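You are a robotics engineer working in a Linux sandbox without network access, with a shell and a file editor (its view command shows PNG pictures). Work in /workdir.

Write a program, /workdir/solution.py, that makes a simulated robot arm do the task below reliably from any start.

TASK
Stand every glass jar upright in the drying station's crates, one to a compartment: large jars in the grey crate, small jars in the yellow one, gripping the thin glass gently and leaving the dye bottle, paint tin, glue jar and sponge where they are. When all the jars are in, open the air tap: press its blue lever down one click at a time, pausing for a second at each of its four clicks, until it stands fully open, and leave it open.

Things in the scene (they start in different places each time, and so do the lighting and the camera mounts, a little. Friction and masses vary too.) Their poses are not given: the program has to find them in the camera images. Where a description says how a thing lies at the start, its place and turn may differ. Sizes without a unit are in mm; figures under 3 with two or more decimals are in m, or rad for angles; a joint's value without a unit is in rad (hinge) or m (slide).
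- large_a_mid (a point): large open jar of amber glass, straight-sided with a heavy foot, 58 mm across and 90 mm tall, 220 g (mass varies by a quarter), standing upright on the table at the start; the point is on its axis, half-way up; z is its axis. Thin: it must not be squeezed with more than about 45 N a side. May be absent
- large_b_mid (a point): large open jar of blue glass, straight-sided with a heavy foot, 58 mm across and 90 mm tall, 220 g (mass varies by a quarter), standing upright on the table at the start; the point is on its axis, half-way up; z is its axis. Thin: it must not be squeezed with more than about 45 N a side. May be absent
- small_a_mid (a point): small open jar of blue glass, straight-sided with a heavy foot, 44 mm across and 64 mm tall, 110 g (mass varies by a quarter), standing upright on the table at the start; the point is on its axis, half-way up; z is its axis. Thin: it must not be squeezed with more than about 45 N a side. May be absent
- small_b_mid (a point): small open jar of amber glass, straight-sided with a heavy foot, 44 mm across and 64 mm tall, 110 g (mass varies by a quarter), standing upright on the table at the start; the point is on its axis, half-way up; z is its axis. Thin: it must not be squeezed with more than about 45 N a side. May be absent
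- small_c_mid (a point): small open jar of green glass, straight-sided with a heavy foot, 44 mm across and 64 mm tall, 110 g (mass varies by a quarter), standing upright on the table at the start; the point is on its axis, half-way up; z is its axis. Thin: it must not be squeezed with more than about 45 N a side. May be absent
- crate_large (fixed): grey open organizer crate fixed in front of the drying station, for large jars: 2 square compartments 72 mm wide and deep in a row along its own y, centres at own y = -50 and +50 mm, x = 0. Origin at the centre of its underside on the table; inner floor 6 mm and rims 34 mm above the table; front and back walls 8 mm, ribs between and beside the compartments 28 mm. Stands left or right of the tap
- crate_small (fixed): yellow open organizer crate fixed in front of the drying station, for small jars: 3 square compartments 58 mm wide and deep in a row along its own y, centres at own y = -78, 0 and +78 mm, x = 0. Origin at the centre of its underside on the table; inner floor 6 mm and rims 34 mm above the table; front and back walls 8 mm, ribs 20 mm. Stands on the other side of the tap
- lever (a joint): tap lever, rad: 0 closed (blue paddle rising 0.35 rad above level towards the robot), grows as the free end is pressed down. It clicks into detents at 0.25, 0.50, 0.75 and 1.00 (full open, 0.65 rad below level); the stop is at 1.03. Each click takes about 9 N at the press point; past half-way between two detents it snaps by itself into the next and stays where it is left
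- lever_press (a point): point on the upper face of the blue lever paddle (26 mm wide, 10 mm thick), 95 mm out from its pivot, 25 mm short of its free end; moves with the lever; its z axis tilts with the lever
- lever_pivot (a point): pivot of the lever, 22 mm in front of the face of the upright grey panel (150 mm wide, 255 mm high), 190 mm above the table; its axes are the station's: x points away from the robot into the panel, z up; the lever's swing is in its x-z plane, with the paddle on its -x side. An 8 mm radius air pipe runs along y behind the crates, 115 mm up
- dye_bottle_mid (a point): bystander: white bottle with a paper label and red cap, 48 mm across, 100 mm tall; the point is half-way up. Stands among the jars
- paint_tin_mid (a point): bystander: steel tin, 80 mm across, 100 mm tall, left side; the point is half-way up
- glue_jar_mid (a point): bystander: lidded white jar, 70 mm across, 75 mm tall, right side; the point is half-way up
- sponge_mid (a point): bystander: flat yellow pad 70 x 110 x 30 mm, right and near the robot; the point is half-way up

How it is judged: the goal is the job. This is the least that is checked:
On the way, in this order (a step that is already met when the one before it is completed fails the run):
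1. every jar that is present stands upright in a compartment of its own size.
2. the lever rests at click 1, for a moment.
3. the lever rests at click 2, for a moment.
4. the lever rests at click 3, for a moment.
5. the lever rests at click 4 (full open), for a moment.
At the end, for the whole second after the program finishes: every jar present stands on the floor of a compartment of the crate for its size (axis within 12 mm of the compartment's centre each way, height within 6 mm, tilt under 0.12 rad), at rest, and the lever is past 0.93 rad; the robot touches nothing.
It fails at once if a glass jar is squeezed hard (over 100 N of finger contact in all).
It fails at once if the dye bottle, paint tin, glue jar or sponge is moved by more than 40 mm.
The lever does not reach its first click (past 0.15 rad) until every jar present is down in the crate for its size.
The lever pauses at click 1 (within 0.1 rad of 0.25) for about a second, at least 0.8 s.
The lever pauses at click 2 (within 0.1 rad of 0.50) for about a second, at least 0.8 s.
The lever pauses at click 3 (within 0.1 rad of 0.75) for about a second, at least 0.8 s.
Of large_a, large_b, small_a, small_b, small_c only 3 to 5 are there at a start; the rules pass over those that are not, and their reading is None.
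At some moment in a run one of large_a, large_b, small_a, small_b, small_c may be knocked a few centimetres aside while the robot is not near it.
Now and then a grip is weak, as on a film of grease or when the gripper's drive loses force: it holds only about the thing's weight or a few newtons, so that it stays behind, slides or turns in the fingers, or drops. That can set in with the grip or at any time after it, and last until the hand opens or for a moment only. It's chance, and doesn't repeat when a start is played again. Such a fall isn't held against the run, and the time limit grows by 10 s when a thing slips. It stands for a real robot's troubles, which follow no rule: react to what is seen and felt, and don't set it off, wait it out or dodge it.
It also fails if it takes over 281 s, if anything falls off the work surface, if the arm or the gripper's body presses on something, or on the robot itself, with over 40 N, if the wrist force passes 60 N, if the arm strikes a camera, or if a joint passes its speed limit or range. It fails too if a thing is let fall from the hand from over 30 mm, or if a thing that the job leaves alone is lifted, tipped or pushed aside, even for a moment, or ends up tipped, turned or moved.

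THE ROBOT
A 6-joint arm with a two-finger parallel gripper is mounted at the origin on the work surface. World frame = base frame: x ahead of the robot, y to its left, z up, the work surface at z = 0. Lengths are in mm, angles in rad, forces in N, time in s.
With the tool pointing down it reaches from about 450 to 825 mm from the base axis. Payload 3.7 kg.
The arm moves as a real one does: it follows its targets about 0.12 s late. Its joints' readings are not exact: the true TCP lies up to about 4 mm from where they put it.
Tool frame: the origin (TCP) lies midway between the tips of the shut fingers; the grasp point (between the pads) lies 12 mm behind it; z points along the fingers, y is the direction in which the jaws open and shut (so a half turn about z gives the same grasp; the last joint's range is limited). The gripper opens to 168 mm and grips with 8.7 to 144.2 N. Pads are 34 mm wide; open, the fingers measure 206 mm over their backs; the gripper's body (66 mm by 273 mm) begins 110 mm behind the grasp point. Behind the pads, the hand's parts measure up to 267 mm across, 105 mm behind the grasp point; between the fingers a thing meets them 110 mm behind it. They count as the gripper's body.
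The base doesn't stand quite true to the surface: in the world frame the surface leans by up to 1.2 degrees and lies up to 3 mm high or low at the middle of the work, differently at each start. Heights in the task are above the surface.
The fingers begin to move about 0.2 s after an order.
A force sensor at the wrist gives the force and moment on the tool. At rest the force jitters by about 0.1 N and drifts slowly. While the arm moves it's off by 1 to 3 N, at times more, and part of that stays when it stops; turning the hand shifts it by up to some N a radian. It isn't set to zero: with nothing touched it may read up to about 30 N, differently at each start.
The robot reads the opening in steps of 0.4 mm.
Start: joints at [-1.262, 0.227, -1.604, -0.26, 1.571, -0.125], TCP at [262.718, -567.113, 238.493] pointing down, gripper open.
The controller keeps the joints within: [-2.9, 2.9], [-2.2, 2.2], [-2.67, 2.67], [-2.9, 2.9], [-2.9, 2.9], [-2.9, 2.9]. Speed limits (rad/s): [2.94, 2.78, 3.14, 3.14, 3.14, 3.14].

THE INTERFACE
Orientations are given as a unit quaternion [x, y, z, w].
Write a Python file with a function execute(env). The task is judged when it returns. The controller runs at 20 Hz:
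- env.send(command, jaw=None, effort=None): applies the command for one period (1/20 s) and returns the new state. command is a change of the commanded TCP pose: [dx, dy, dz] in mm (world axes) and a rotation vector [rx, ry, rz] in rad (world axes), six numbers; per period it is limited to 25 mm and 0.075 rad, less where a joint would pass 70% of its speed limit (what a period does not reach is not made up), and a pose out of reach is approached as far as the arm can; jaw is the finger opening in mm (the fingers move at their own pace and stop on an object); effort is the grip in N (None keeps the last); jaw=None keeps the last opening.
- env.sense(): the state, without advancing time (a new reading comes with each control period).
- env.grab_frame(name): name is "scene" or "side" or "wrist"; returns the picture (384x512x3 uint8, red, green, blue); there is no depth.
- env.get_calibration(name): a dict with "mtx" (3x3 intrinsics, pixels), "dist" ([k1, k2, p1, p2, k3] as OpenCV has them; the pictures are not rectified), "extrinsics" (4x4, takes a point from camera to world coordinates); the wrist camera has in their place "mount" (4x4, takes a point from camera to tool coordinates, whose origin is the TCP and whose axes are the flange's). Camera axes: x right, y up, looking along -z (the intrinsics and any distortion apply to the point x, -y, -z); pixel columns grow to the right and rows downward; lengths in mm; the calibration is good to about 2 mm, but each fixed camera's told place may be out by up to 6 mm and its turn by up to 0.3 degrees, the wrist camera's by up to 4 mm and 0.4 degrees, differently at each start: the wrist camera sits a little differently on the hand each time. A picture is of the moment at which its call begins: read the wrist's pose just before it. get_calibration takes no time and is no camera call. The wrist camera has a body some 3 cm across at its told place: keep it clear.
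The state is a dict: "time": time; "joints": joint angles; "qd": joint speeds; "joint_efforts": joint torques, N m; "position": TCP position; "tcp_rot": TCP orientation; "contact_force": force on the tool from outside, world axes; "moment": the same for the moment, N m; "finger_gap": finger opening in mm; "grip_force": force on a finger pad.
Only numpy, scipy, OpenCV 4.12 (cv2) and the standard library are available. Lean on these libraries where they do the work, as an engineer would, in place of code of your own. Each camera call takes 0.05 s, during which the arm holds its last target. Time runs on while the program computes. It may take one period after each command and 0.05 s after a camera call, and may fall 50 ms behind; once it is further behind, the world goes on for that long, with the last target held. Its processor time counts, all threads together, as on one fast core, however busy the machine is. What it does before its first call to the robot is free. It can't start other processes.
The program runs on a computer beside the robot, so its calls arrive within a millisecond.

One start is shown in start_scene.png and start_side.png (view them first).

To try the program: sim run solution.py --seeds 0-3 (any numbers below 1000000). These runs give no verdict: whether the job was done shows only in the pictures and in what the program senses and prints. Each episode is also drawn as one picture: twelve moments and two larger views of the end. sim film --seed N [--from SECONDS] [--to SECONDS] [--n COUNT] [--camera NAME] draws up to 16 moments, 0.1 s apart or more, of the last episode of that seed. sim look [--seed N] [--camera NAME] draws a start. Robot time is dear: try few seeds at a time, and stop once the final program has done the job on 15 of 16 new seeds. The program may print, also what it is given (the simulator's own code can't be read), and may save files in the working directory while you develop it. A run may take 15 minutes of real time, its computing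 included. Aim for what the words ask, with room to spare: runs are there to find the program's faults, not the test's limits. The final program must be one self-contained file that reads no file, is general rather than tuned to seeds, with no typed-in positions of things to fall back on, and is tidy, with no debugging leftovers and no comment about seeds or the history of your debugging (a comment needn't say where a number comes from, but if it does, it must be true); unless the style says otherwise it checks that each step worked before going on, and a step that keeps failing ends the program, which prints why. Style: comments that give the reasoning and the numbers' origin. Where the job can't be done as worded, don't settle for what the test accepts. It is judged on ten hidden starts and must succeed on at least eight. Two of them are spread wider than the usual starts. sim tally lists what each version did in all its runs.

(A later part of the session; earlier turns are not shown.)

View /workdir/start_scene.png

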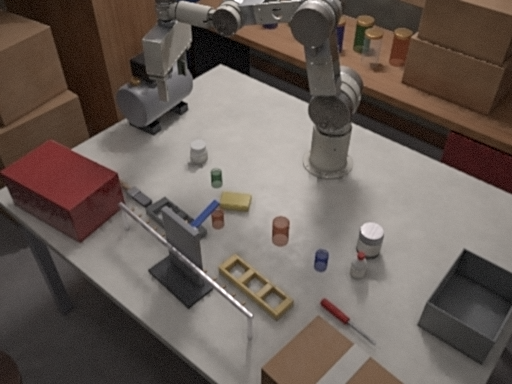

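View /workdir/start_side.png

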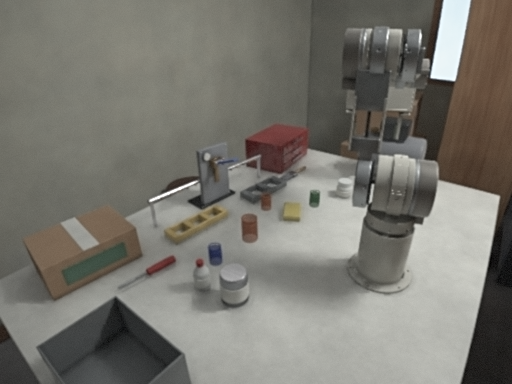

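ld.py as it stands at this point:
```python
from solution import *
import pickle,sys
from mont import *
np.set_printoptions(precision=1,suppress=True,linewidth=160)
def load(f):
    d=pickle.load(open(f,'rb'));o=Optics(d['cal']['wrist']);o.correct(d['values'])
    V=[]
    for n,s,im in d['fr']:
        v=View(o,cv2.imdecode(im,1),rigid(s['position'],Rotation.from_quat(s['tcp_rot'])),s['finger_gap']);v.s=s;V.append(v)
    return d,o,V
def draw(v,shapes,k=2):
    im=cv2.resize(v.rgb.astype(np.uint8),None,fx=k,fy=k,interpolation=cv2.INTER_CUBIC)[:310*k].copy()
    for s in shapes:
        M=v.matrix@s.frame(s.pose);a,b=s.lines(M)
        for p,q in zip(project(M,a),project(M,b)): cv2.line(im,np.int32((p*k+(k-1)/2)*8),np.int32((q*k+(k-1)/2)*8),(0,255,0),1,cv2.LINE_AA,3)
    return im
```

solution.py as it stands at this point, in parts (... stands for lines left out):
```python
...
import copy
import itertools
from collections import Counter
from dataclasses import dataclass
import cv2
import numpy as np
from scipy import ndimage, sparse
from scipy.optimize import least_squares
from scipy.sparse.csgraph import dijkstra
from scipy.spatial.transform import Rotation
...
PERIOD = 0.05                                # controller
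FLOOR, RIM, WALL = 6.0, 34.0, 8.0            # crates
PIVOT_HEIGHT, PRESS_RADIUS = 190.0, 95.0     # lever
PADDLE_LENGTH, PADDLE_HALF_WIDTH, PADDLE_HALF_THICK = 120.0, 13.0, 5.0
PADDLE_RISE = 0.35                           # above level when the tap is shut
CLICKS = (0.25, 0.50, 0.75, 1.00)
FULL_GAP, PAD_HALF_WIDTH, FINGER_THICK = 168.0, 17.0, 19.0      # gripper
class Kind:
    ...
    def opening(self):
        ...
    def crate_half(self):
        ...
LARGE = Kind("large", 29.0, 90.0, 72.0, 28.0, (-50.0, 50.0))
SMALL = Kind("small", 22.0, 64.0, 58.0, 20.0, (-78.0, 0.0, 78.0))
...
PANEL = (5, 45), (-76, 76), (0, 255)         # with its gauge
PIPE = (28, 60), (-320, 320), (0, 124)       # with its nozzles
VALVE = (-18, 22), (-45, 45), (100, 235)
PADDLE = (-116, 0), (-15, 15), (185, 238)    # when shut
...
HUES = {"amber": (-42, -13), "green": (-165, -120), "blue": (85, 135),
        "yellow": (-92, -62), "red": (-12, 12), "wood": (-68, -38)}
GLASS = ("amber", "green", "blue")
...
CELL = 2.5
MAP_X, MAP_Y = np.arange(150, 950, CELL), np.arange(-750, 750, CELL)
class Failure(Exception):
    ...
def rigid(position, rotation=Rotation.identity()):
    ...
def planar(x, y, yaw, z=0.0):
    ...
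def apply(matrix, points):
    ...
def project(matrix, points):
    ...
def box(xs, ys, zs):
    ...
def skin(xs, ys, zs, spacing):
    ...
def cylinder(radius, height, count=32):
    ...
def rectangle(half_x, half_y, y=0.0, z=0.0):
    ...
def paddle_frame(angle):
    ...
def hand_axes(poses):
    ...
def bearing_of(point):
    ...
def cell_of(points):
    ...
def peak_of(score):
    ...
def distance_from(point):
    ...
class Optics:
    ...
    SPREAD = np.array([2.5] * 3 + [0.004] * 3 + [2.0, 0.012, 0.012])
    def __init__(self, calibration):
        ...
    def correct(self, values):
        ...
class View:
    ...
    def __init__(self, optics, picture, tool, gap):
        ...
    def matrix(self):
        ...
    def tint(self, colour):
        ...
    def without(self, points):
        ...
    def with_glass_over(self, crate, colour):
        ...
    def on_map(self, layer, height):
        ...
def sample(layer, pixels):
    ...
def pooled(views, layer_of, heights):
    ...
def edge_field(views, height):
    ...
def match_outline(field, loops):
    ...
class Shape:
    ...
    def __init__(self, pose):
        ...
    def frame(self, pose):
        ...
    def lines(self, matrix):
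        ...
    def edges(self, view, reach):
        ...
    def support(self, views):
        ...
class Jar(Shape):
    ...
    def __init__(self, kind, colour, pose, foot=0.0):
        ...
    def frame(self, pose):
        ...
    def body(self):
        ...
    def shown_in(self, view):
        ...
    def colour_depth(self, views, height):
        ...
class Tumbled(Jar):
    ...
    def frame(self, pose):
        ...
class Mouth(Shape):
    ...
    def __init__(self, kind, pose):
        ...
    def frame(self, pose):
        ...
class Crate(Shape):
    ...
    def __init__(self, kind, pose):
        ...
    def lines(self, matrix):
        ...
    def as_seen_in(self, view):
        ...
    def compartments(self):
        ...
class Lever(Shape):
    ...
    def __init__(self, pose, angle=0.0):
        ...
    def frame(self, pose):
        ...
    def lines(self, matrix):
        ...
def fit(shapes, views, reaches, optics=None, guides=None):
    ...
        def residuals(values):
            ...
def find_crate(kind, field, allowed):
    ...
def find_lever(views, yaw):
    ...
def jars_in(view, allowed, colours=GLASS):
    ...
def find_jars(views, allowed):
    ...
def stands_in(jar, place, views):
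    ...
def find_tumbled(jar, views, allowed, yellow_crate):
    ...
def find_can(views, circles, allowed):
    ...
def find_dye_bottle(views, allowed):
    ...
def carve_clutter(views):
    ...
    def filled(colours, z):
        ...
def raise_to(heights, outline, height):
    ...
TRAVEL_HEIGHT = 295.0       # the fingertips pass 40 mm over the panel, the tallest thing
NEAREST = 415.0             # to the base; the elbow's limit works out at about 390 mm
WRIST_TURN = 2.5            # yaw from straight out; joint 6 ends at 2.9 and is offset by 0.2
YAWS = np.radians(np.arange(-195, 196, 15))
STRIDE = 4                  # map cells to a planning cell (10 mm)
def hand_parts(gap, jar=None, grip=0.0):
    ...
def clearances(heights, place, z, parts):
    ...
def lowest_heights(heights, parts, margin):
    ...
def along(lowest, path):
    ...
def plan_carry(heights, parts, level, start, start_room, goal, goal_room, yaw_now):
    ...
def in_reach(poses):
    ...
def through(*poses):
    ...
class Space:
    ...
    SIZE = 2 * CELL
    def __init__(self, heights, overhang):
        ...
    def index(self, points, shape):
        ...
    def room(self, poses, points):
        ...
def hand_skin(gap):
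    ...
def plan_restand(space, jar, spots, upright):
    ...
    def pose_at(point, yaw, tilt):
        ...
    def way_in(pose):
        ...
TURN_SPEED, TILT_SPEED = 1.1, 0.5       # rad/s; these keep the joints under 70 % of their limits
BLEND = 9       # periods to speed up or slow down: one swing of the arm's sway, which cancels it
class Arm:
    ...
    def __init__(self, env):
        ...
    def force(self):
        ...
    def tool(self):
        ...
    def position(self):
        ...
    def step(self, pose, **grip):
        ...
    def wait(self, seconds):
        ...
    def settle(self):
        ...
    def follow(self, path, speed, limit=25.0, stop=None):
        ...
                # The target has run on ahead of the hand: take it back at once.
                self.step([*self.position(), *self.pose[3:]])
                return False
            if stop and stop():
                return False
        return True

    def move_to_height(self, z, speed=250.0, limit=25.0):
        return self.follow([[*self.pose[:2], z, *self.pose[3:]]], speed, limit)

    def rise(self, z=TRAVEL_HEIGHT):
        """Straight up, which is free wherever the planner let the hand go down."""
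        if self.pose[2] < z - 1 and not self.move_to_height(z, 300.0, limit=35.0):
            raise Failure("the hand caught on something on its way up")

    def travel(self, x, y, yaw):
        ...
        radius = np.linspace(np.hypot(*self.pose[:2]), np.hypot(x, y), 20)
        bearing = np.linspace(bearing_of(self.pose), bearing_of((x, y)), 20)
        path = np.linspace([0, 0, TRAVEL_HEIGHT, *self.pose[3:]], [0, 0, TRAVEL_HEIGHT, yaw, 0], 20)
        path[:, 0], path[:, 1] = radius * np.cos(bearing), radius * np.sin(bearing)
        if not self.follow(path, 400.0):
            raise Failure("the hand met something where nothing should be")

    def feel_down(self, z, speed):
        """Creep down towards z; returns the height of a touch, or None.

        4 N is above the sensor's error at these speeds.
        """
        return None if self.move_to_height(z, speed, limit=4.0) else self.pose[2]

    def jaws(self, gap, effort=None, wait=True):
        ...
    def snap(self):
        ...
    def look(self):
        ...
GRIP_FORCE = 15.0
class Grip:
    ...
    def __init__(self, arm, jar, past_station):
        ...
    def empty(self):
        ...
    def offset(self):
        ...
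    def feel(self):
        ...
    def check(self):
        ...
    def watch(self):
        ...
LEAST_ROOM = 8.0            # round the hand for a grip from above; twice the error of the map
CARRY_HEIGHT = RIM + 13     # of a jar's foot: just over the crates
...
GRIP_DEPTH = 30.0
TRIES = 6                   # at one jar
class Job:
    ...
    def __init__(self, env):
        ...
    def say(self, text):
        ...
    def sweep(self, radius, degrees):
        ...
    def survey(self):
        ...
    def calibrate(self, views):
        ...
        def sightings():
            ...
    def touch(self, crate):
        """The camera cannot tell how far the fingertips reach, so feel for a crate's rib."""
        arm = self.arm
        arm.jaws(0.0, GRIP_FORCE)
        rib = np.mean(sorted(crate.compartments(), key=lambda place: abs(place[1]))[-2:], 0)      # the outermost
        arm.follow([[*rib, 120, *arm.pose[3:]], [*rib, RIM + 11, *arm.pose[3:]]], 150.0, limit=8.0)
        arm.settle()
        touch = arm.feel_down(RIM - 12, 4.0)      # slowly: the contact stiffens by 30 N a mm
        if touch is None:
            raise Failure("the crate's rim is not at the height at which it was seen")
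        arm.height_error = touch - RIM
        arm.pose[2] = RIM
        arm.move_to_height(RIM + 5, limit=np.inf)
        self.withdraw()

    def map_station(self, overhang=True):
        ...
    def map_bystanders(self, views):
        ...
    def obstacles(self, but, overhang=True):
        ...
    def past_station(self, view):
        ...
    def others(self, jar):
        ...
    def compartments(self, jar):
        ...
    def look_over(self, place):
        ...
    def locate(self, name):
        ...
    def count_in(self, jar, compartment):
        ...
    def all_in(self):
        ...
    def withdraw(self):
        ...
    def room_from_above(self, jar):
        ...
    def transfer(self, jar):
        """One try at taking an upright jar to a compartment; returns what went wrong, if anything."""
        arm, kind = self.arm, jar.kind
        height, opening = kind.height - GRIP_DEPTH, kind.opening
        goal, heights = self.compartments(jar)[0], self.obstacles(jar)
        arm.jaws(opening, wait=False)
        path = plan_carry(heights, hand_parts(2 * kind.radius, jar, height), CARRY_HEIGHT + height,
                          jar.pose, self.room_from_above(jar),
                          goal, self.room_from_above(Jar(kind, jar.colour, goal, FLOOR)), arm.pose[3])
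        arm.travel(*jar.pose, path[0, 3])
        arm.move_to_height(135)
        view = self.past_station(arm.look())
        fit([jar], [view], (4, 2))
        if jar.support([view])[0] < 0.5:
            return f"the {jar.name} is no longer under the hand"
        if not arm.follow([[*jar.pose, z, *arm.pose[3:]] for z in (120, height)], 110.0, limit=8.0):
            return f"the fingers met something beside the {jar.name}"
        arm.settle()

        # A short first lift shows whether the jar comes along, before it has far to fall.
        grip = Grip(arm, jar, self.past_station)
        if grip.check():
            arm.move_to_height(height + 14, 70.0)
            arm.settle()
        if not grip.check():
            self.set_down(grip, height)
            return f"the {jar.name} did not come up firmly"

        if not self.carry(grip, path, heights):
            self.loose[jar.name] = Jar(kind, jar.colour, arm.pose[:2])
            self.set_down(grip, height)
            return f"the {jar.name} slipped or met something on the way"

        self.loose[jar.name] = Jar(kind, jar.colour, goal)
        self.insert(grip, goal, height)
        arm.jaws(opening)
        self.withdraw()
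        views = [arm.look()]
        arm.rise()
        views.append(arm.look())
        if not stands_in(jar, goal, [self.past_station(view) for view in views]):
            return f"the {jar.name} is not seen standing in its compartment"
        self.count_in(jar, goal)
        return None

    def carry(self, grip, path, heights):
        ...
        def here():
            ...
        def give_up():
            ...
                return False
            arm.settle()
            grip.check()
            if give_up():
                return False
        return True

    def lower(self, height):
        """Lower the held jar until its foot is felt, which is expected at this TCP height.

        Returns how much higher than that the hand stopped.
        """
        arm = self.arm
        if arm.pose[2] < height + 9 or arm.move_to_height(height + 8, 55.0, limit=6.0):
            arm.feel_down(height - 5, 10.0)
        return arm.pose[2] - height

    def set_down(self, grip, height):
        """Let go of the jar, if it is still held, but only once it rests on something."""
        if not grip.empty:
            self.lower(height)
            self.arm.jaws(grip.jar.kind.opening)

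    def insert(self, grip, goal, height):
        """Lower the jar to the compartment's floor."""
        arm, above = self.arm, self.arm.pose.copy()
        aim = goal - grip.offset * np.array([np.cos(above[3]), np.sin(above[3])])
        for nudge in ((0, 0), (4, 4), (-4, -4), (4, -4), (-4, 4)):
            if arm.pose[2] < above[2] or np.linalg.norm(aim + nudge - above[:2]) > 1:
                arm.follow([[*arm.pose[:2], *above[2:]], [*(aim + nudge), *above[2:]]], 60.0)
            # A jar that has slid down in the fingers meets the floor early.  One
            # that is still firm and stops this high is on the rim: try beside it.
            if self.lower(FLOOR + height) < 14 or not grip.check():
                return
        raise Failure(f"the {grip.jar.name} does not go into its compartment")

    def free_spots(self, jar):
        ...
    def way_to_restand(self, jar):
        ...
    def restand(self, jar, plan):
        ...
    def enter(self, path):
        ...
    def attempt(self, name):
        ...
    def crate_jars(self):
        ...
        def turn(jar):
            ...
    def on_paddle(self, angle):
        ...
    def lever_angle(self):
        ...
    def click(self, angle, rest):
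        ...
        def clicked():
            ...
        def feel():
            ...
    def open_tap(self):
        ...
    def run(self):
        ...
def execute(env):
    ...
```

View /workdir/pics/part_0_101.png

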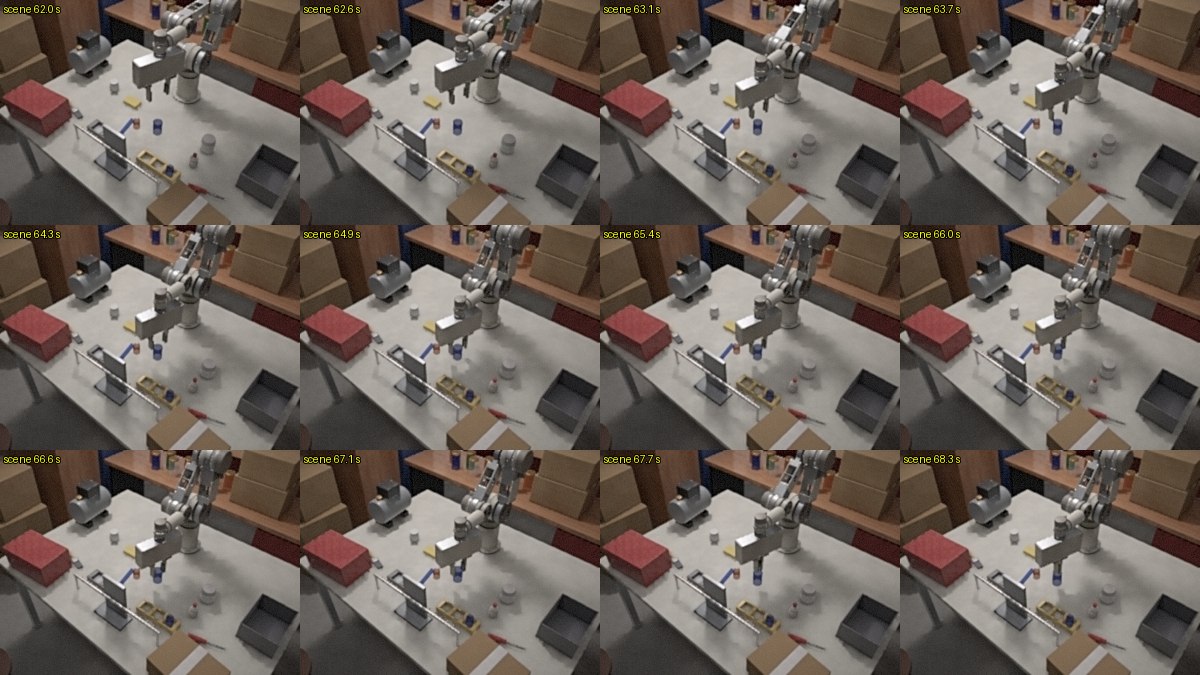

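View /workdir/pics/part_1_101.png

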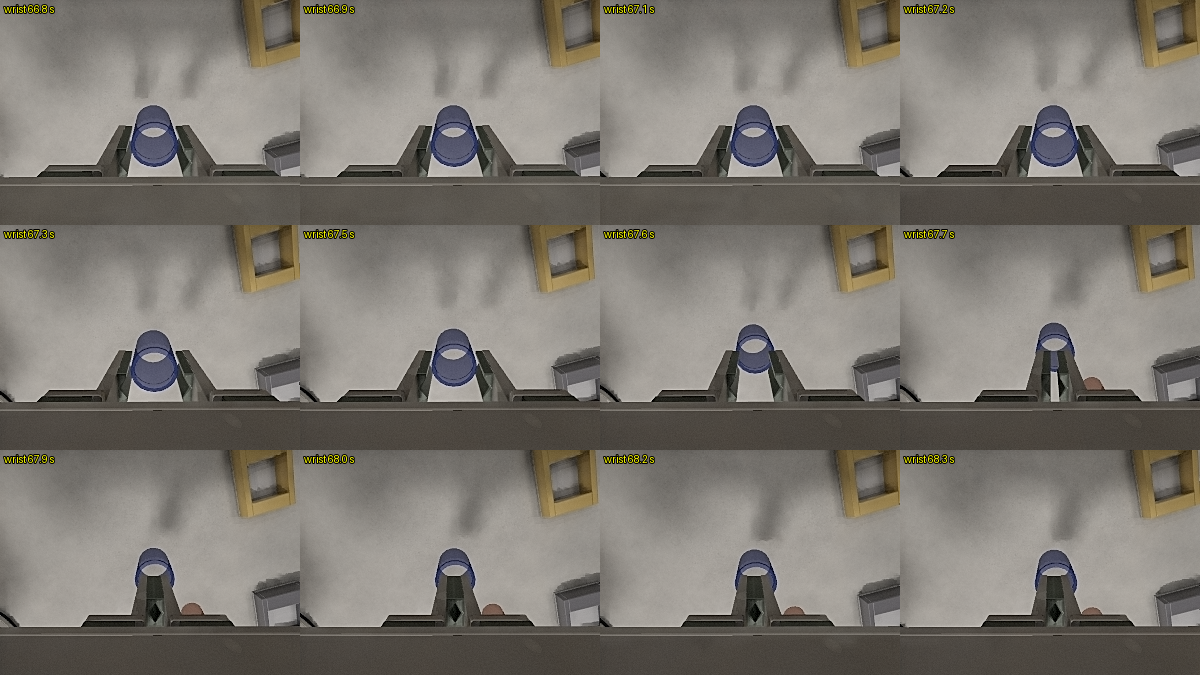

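```bash
cd /workdir && python - <<'E'
s=open('solution.py').read()
def r(a,b):
    global s
    assert s.count(a)==1,(s.count(a),a)
    s=s.replace(a,b)
r('''    def move_to_height(self, z, speed=250.0, limit=25.0):
        return self.follow([[*self.pose[:2], z, *self.pose[3:]]], speed, limit)
''','''    def move_to_height(self, z, speed=250.0, limit=25.0, stop=None):
        return self.follow([[*self.pose[:2], z, *self.pose[3:]]], speed, limit, stop)
''')
a=s.index('    def feel_down(');b=s.index('    def jaws(')
s=s[:a]+s[b:]
r('''        touch = arm.feel_down(RIM - 12, 4.0)      # slowly: the contact stiffens by 30 N a mm
        if touch is None:
            raise Failure("the crate's rim is not at the height at which it was seen")
        arm.height_error = touch - RIM
''','''        if arm.move_to_height(RIM - 12, 4.0, TOUCH):      # slowly: the contact stiffens by 30 N a mm
            raise Failure("the crate's rim is not at the height at which it was seen")
        arm.height_error = arm.pose[2] - RIM
''')
r('''TRIES = 6 ''','''TOUCH = 4.0                 # N; above the wrist sensor's error at creeping speeds
TRIES = 6 ''')
a=s.index('    def lower(');b=s.index('    def insert(')
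s=s[:a]+'''    def lower(self, grip, height):
        """Lower the held jar until its foot is felt, which is expected at this TCP height.

        Returns how much higher than that the hand stopped.  If the jar slides
        out, the fingers snap shut over its rim, and would overload the wrist on
        it at any speed.  So the hand stops as soon as it is empty, and creeps
        past the height of that rim as it does for the last few mm.
        """
        arm = self.arm
        for above, speed, limit in ((GRIP_DEPTH + 4, 55.0, 6.0), (GRIP_DEPTH - 5, 10.0, TOUCH),
                                    (8, 55.0, 6.0), (-5, 10.0, TOUCH)):
            if arm.pose[2] > height + above + 1 and (
                    grip.empty or not arm.move_to_height(height + above, speed, limit, lambda: grip.empty)):
                break
        return arm.pose[2] - height

    def release(self, grip):
        """Empty fingers stay shut until they are clear, as they may be in the jar's mouth."""
        if not grip.empty:
            self.arm.jaws(grip.jar.kind.opening)

    def set_down(self, grip, height):
        self.lower(grip, height)
        self.release(grip)

'''+s[b:]
r("self.lower(FLOOR + height) < 14","self.lower(grip, FLOOR + height) < 14")
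r('''        self.insert(grip, goal, height)
        arm.jaws(opening)
''','''        self.insert(grip, goal, height)
        self.release(grip)
''')
r("and would overload the wrist on\n        it at any speed.  So","and could overload the wrist on\n        it.  So")
r('''        it.  So the hand stops as soon as it is empty, and creeps
        past the height of that rim as it does for the last few mm.''','''        it.  So the hand stops as soon as it is empty, and creeps past the height
        of that rim as it does for the last few mm.''')
open('solution.py','w').write(s)
E
grep -n "feel_down" solution.py; ls -t pics/film*_[35].png; ls -lt data | head -30
```

```text
pics/film_22_5.png
pics/film_22_3.png
pics/film_20_5.png
pics/film_20_3.png
total 526900
-rw-r--r-- 1 agent agent 20277189 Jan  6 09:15 r7213.pkl
-rw-r--r-- 1 agent agent 25457925 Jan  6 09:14 r9022.pkl
-rw-r--r-- 1 agent agent 21870189 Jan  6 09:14 r8186.pkl
-rw-r--r-- 1 agent agent 19477517 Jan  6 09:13 r9013.pkl
-rw-r--r-- 1 agent agent 18956814 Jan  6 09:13 r7064.pkl
-rw-r--r-- 1 agent agent 23442077 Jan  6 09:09 r1216.pkl
-rw-r--r-- 1 agent agent 22422022 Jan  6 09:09 r5206.pkl
-rw-r--r-- 1 agent agent 26028806 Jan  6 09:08 r7782.pkl
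-rw-r--r-- 1 agent agent 21818665 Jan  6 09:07 r430.pkl
-rw-r--r-- 1 agent agent 22119963 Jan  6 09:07 r59.pkl
-rw-r--r-- 1 agent agent 17335978 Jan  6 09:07 r5623.pkl
-rw-r--r-- 1 agent agent 24377158 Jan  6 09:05 r6830.pkl
-rw-r--r-- 1 agent agent 16485090 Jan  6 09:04 r8286.pkl
-rw-r--r-- 1 agent agent 22066176 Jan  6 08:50 r9071.pkl
-rw-r--r-- 1 agent agent 23396298 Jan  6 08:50 r7333.pkl
-rw-r--r-- 1 agent agent 27137347 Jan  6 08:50 r8275.pkl
-rw-r--r-- 1 agent agent 24091150 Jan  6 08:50 r7915.pkl
-rw-r--r-- 1 agent agent 26352295 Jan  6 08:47 r1.pkl
-rw-r--r-- 1 agent agent 20727926 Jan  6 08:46 r1545.pkl
-rw-r--r-- 1 agent agent 67108864 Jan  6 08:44 r7651.pkl
-rw-r--r-- 1 agent agent  6024451 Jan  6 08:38 tilt.pk
-rw-r--r-- 1 agent agent  8266724 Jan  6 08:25 s8616.pkl
-rw-r--r-- 1 agent agent  8266724 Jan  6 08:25 s5870.pkl
-rw-r--r-- 1 agent agent  8266724 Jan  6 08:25 s3907.pkl
-rw-r--r-- 1 agent agent  8266724 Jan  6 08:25 s2050.pkl
-rw-r--r-- 1 agent agent  9447494 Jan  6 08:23 old0.pkl
```

View /workdir/pics/film_22_3.png

View /workdir/pics/film_22_5.png

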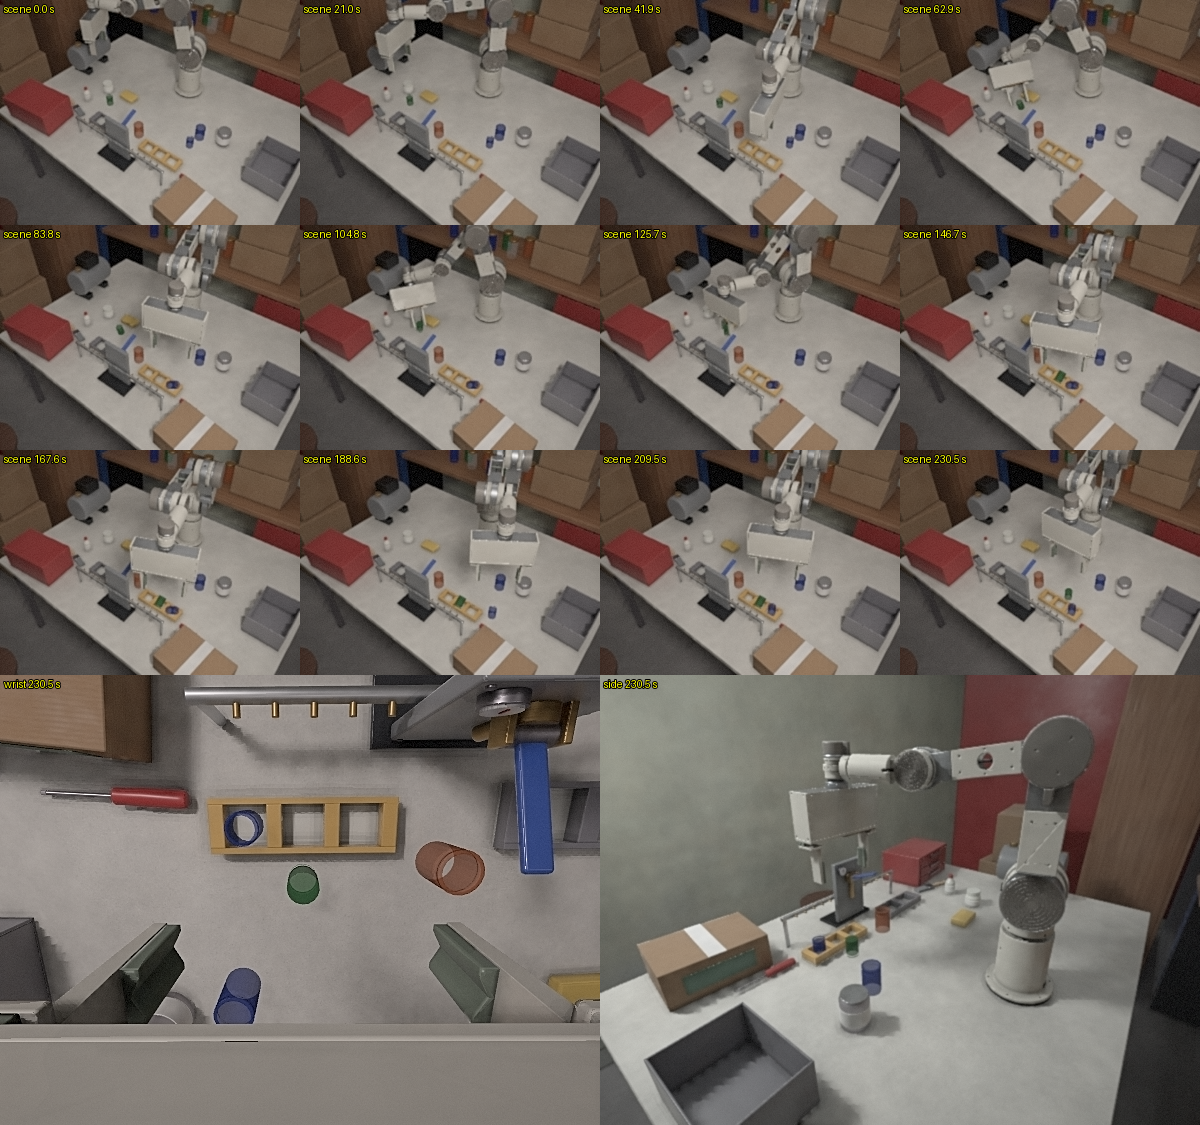

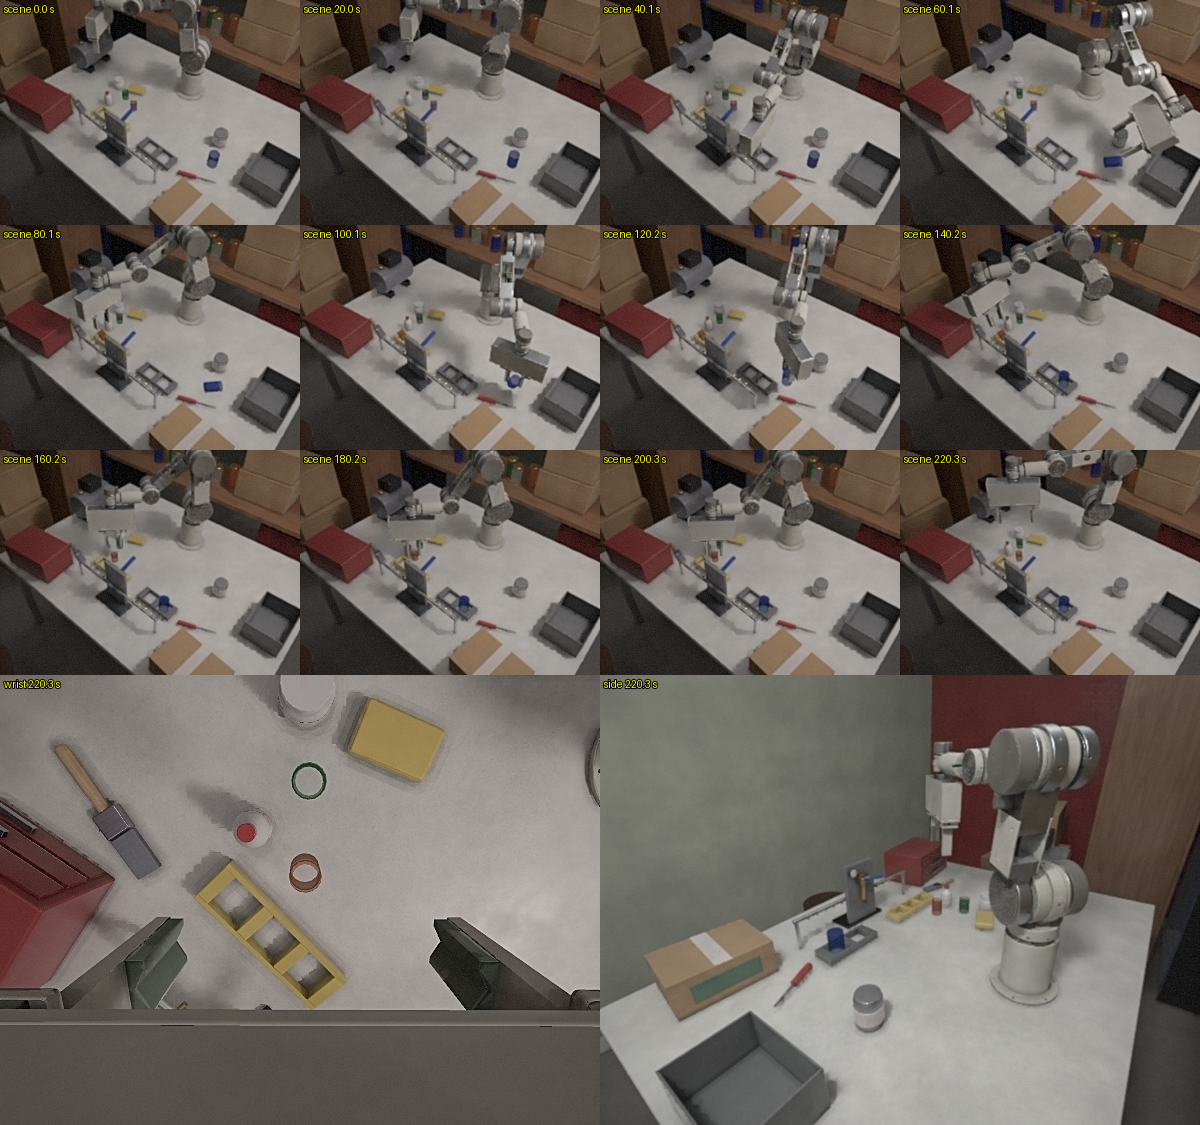

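```bash
cd /workdir && for f in $(grep -l "film_22_" /tmp/bash_jobs.*/*/stdout); do grep -q "printed" $f && grep -q "restand" $f && { echo $f; cat $f | cut -c1-200; }; done | head -150; sim film --seed 3 --from 50 --to 125 --n 16 --camera wrist
```

```text
picture: /workdir/pics/part_3_3.png
```

View /workdir/pics/part_3_3.png

```bash
cd /workdir && python - <<'E'
import pickle,glob
for f in ['r8286','r6830','r9071','r7333','r8275','r7915','r1','r1545']:
    d=pickle.load(open(f'data/{f}.pkl','rb'));print(f,d['log'][-1]['time'],len(d['fr']))
E
cat show.py
```

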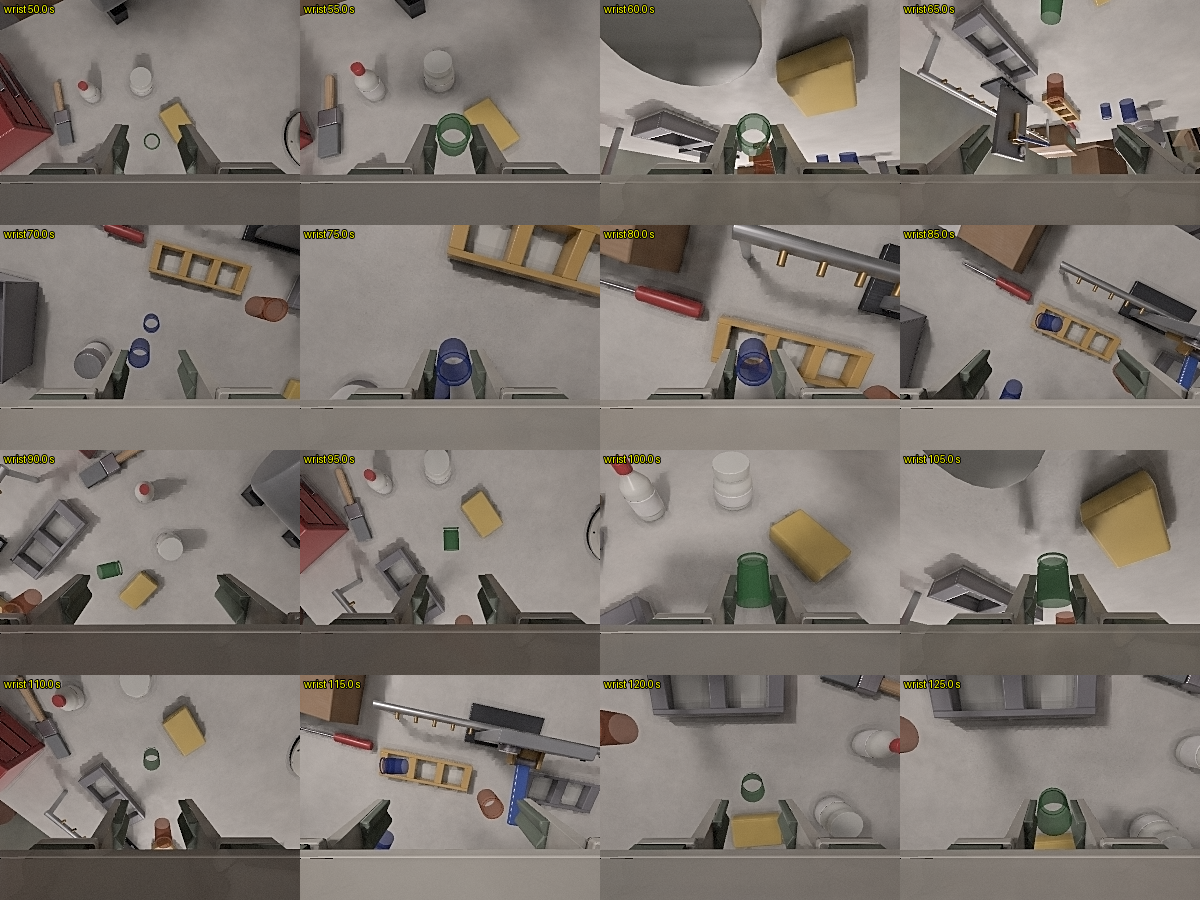

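```text
r8286 218.5667 93
r6830 228.6167 137
r9071 180.25 158
r7333 180.275 185
r8275 204.8167 231
r7915 194.7333 186
r1 204.7167 214
r1545 158.1833 159
import sys,pickle
from mont import *
d=pickle.load(open(sys.argv[1],'rb'));t0,t1=map(float,sys.argv[2:4]);n=int(sys.argv[4]) if len(sys.argv)>4 else 16
fr=[f for f in d['fr'] if t0<=f[1]['time']<=t1]
fr=[fr[i] for i in np.unique(np.linspace(0,len(fr)-1,n).astype(int))]
mont([cv2.putText(cv2.imdecode(im,1)[:310].copy(),f"{s['time']:.1f} z{s['position'][2]:.0f} g{s['finger_gap']:.0f}",(5,20),0,.6,(0,255,255),2) for _,s,im in fr],4)
```

```bash
cd /workdir && python show.py data/r6830.pkl 128 230 20; cp m.png m1.png; cat > t17.py <<'E'
from ld import *
for f in ('data/r6830.pkl','data/r8286.pkl'):
  d=pickle.load(open(f,'rb'));o=Optics(d['cal']['wrist']);o.correct(d['values']);print(f)
  yl=ndimage.label(d['fixed']==30)[0];
  cands=[(np.array([MAP_X[int(c[0])],MAP_Y[int(c[1])]]),(yl==i+1).sum()) for i,c in enumerate(ndimage.center_of_mass(yl>0,yl,range(1,yl.max()+1)))]
  p=max(cands,key=lambda c:c[1])[0]
  for n,s,im in d['fr']:
    v=View(o,cv2.imdecode(im,1),rigid(s['position'],Rotation.from_quat(s['tcp_rot'])),s['finger_gap'])
    near=distance_from(p)<90
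    if v.on_map(v.clear,25)[distance_from(p)<72].mean()>.97 and s['position'][2]>130:
      y=v.on_map(v.tint('yellow'),20)*near;c=ndimage.center_of_mass(y);print(' ',round(s['time']),round(MAP_X[0]+c[0]*CELL),round(MAP_Y[0]+c[1]*CELL),end=';')
  print()
E
python t17.py
```

View /workdir/m1.png

```text
data/r6830.pkl
  16 332 -258;  22 333 -258;  46 333 -258;  88 324 -255;  90 323 -257;  91 325 -255;  117 324 -255;
data/r8286.pkl
  16 251 -269;  18 251 -270;  22 251 -269;  82 252 -268;
```

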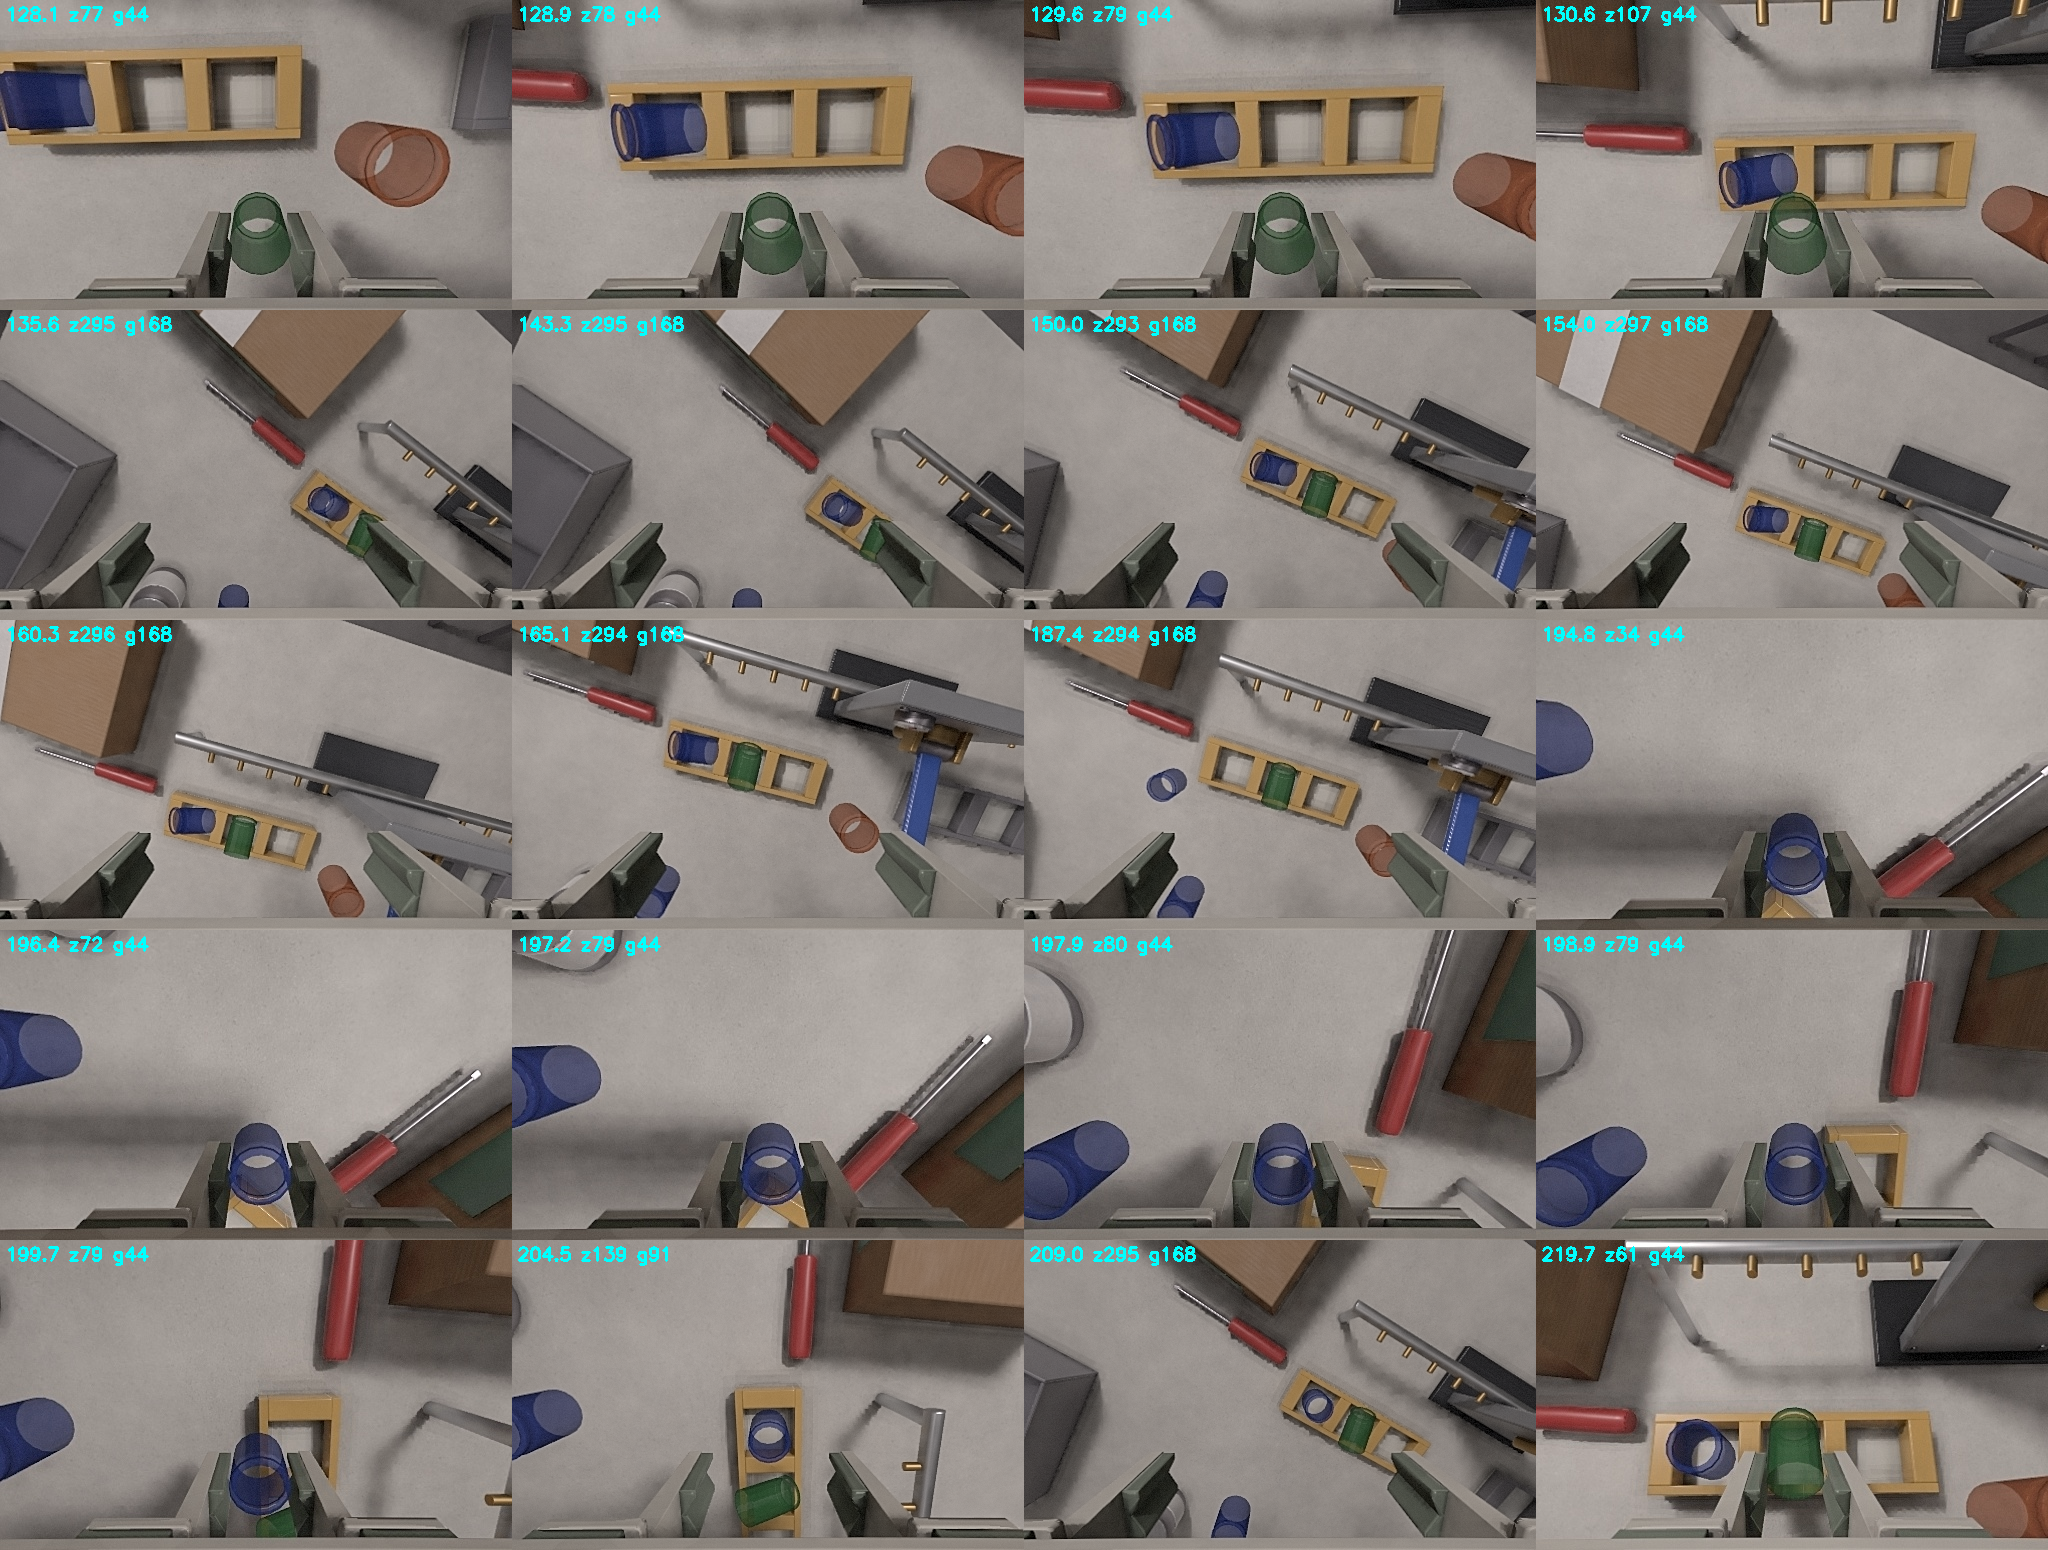

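```bash
cd /workdir && cat > t18.py <<'E'
from ld import *
import solution as S
O=[]
for f,t0,t1,kind,col in (('r6830',86,95,SMALL,'green'),('r6830',148,161,SMALL,'green'),('r6830',208,216,SMALL,'green'),('r8286',82,93,LARGE,'blue')):
  d=pickle.load(open(f'data/{f}.pkl','rb'));o=Optics(d['cal']['wrist']);o.correct(d['values'])
  V=[View(o,cv2.imdecode(im,1),rigid(s['position'],Rotation.from_quat(s['tcp_rot'])),s['finger_gap']) for n,s,im in d['fr'] if t0<=s['time']<=t1 and s['finger_gap']>160]
  lever=Lever(d['lever'])
  j=Job.__new__(Job);j.lever=lever;V=[j.past_station(v) for v in V]
  b=find_tumbled(Jar(kind,col,[0,0]),V,d['fixed']<=40,Crate(SMALL,d['crates']['small']))
  if b is None: print(f,t0,len(V),None);continue
  V=sorted(V,key=lambda v:-b.support([v])[1])[:4]
  print(f,t0,len(V),b.pose,np.array([b.colour_depth(V,h) for h in np.linspace(-2,kind.height+2,18)])*100)
  for v in V[:4]:
    im=v.rgb.astype(np.uint8).copy();M=v.matrix@b.frame(b.pose);c=project(M,[0,0,kind.height/2]).astype(int)
    im=np.pad(im,((50,50),(50,50),(0,0)))[c[1]:c[1]+100,c[0]:c[0]+100]
    if im.shape[:2]!=(100,100): im=np.zeros((100,100,3),np.uint8)
    im=cv2.resize(im,None,fx=4,fy=4,interpolation=cv2.INTER_CUBIC)
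    p=(project(M,[0,0,kind.height+15])-c+50)*4;cv2.circle(im,np.int32(p),6,(255,0,0),-1);O.append(im)
  O+=[np.zeros((400,400,3),np.uint8)]*(4-len(V[:4]))
mont(O,4)
E
python t18.py
```

View /workdir/m.png

```text
r6830 86 4 [ 430.1 -245.4   22.2   -1.2    0.8] [ 9.4 21.8 28.9 37.  46.2 49.7 50.9 51.1 51.1 51.2 50.7 50.3 49.9 49.7 47.9 44.8 35.9 13.7]
r6830 148 4 [586.1 201.2  38.3   0.   -0.9] [22.2 28.6 39.7 48.  50.3 52.3 53.7 54.6 55.1 55.9 56.6 56.6 53.9 41.9 29.8 32.4 26.2  4.2]
r6830 208 3 [585.6 201.2  39.2   0.   -1. ] [18.2 28.3 38.8 47.6 49.2 51.8 52.9 53.2 54.  54.9 55.3 54.5 50.2 36.7 29.4 29.7 17.9  2.6]
r8286 82 4 [431.5 449.3  29.5   1.1   1.1] [12.8 42.6 49.9 50.4 57.1 59.  59.1 59.3 59.3 59.  58.9 58.6 59.2 58.8 57.8 55.9 50.1 15.8]
```

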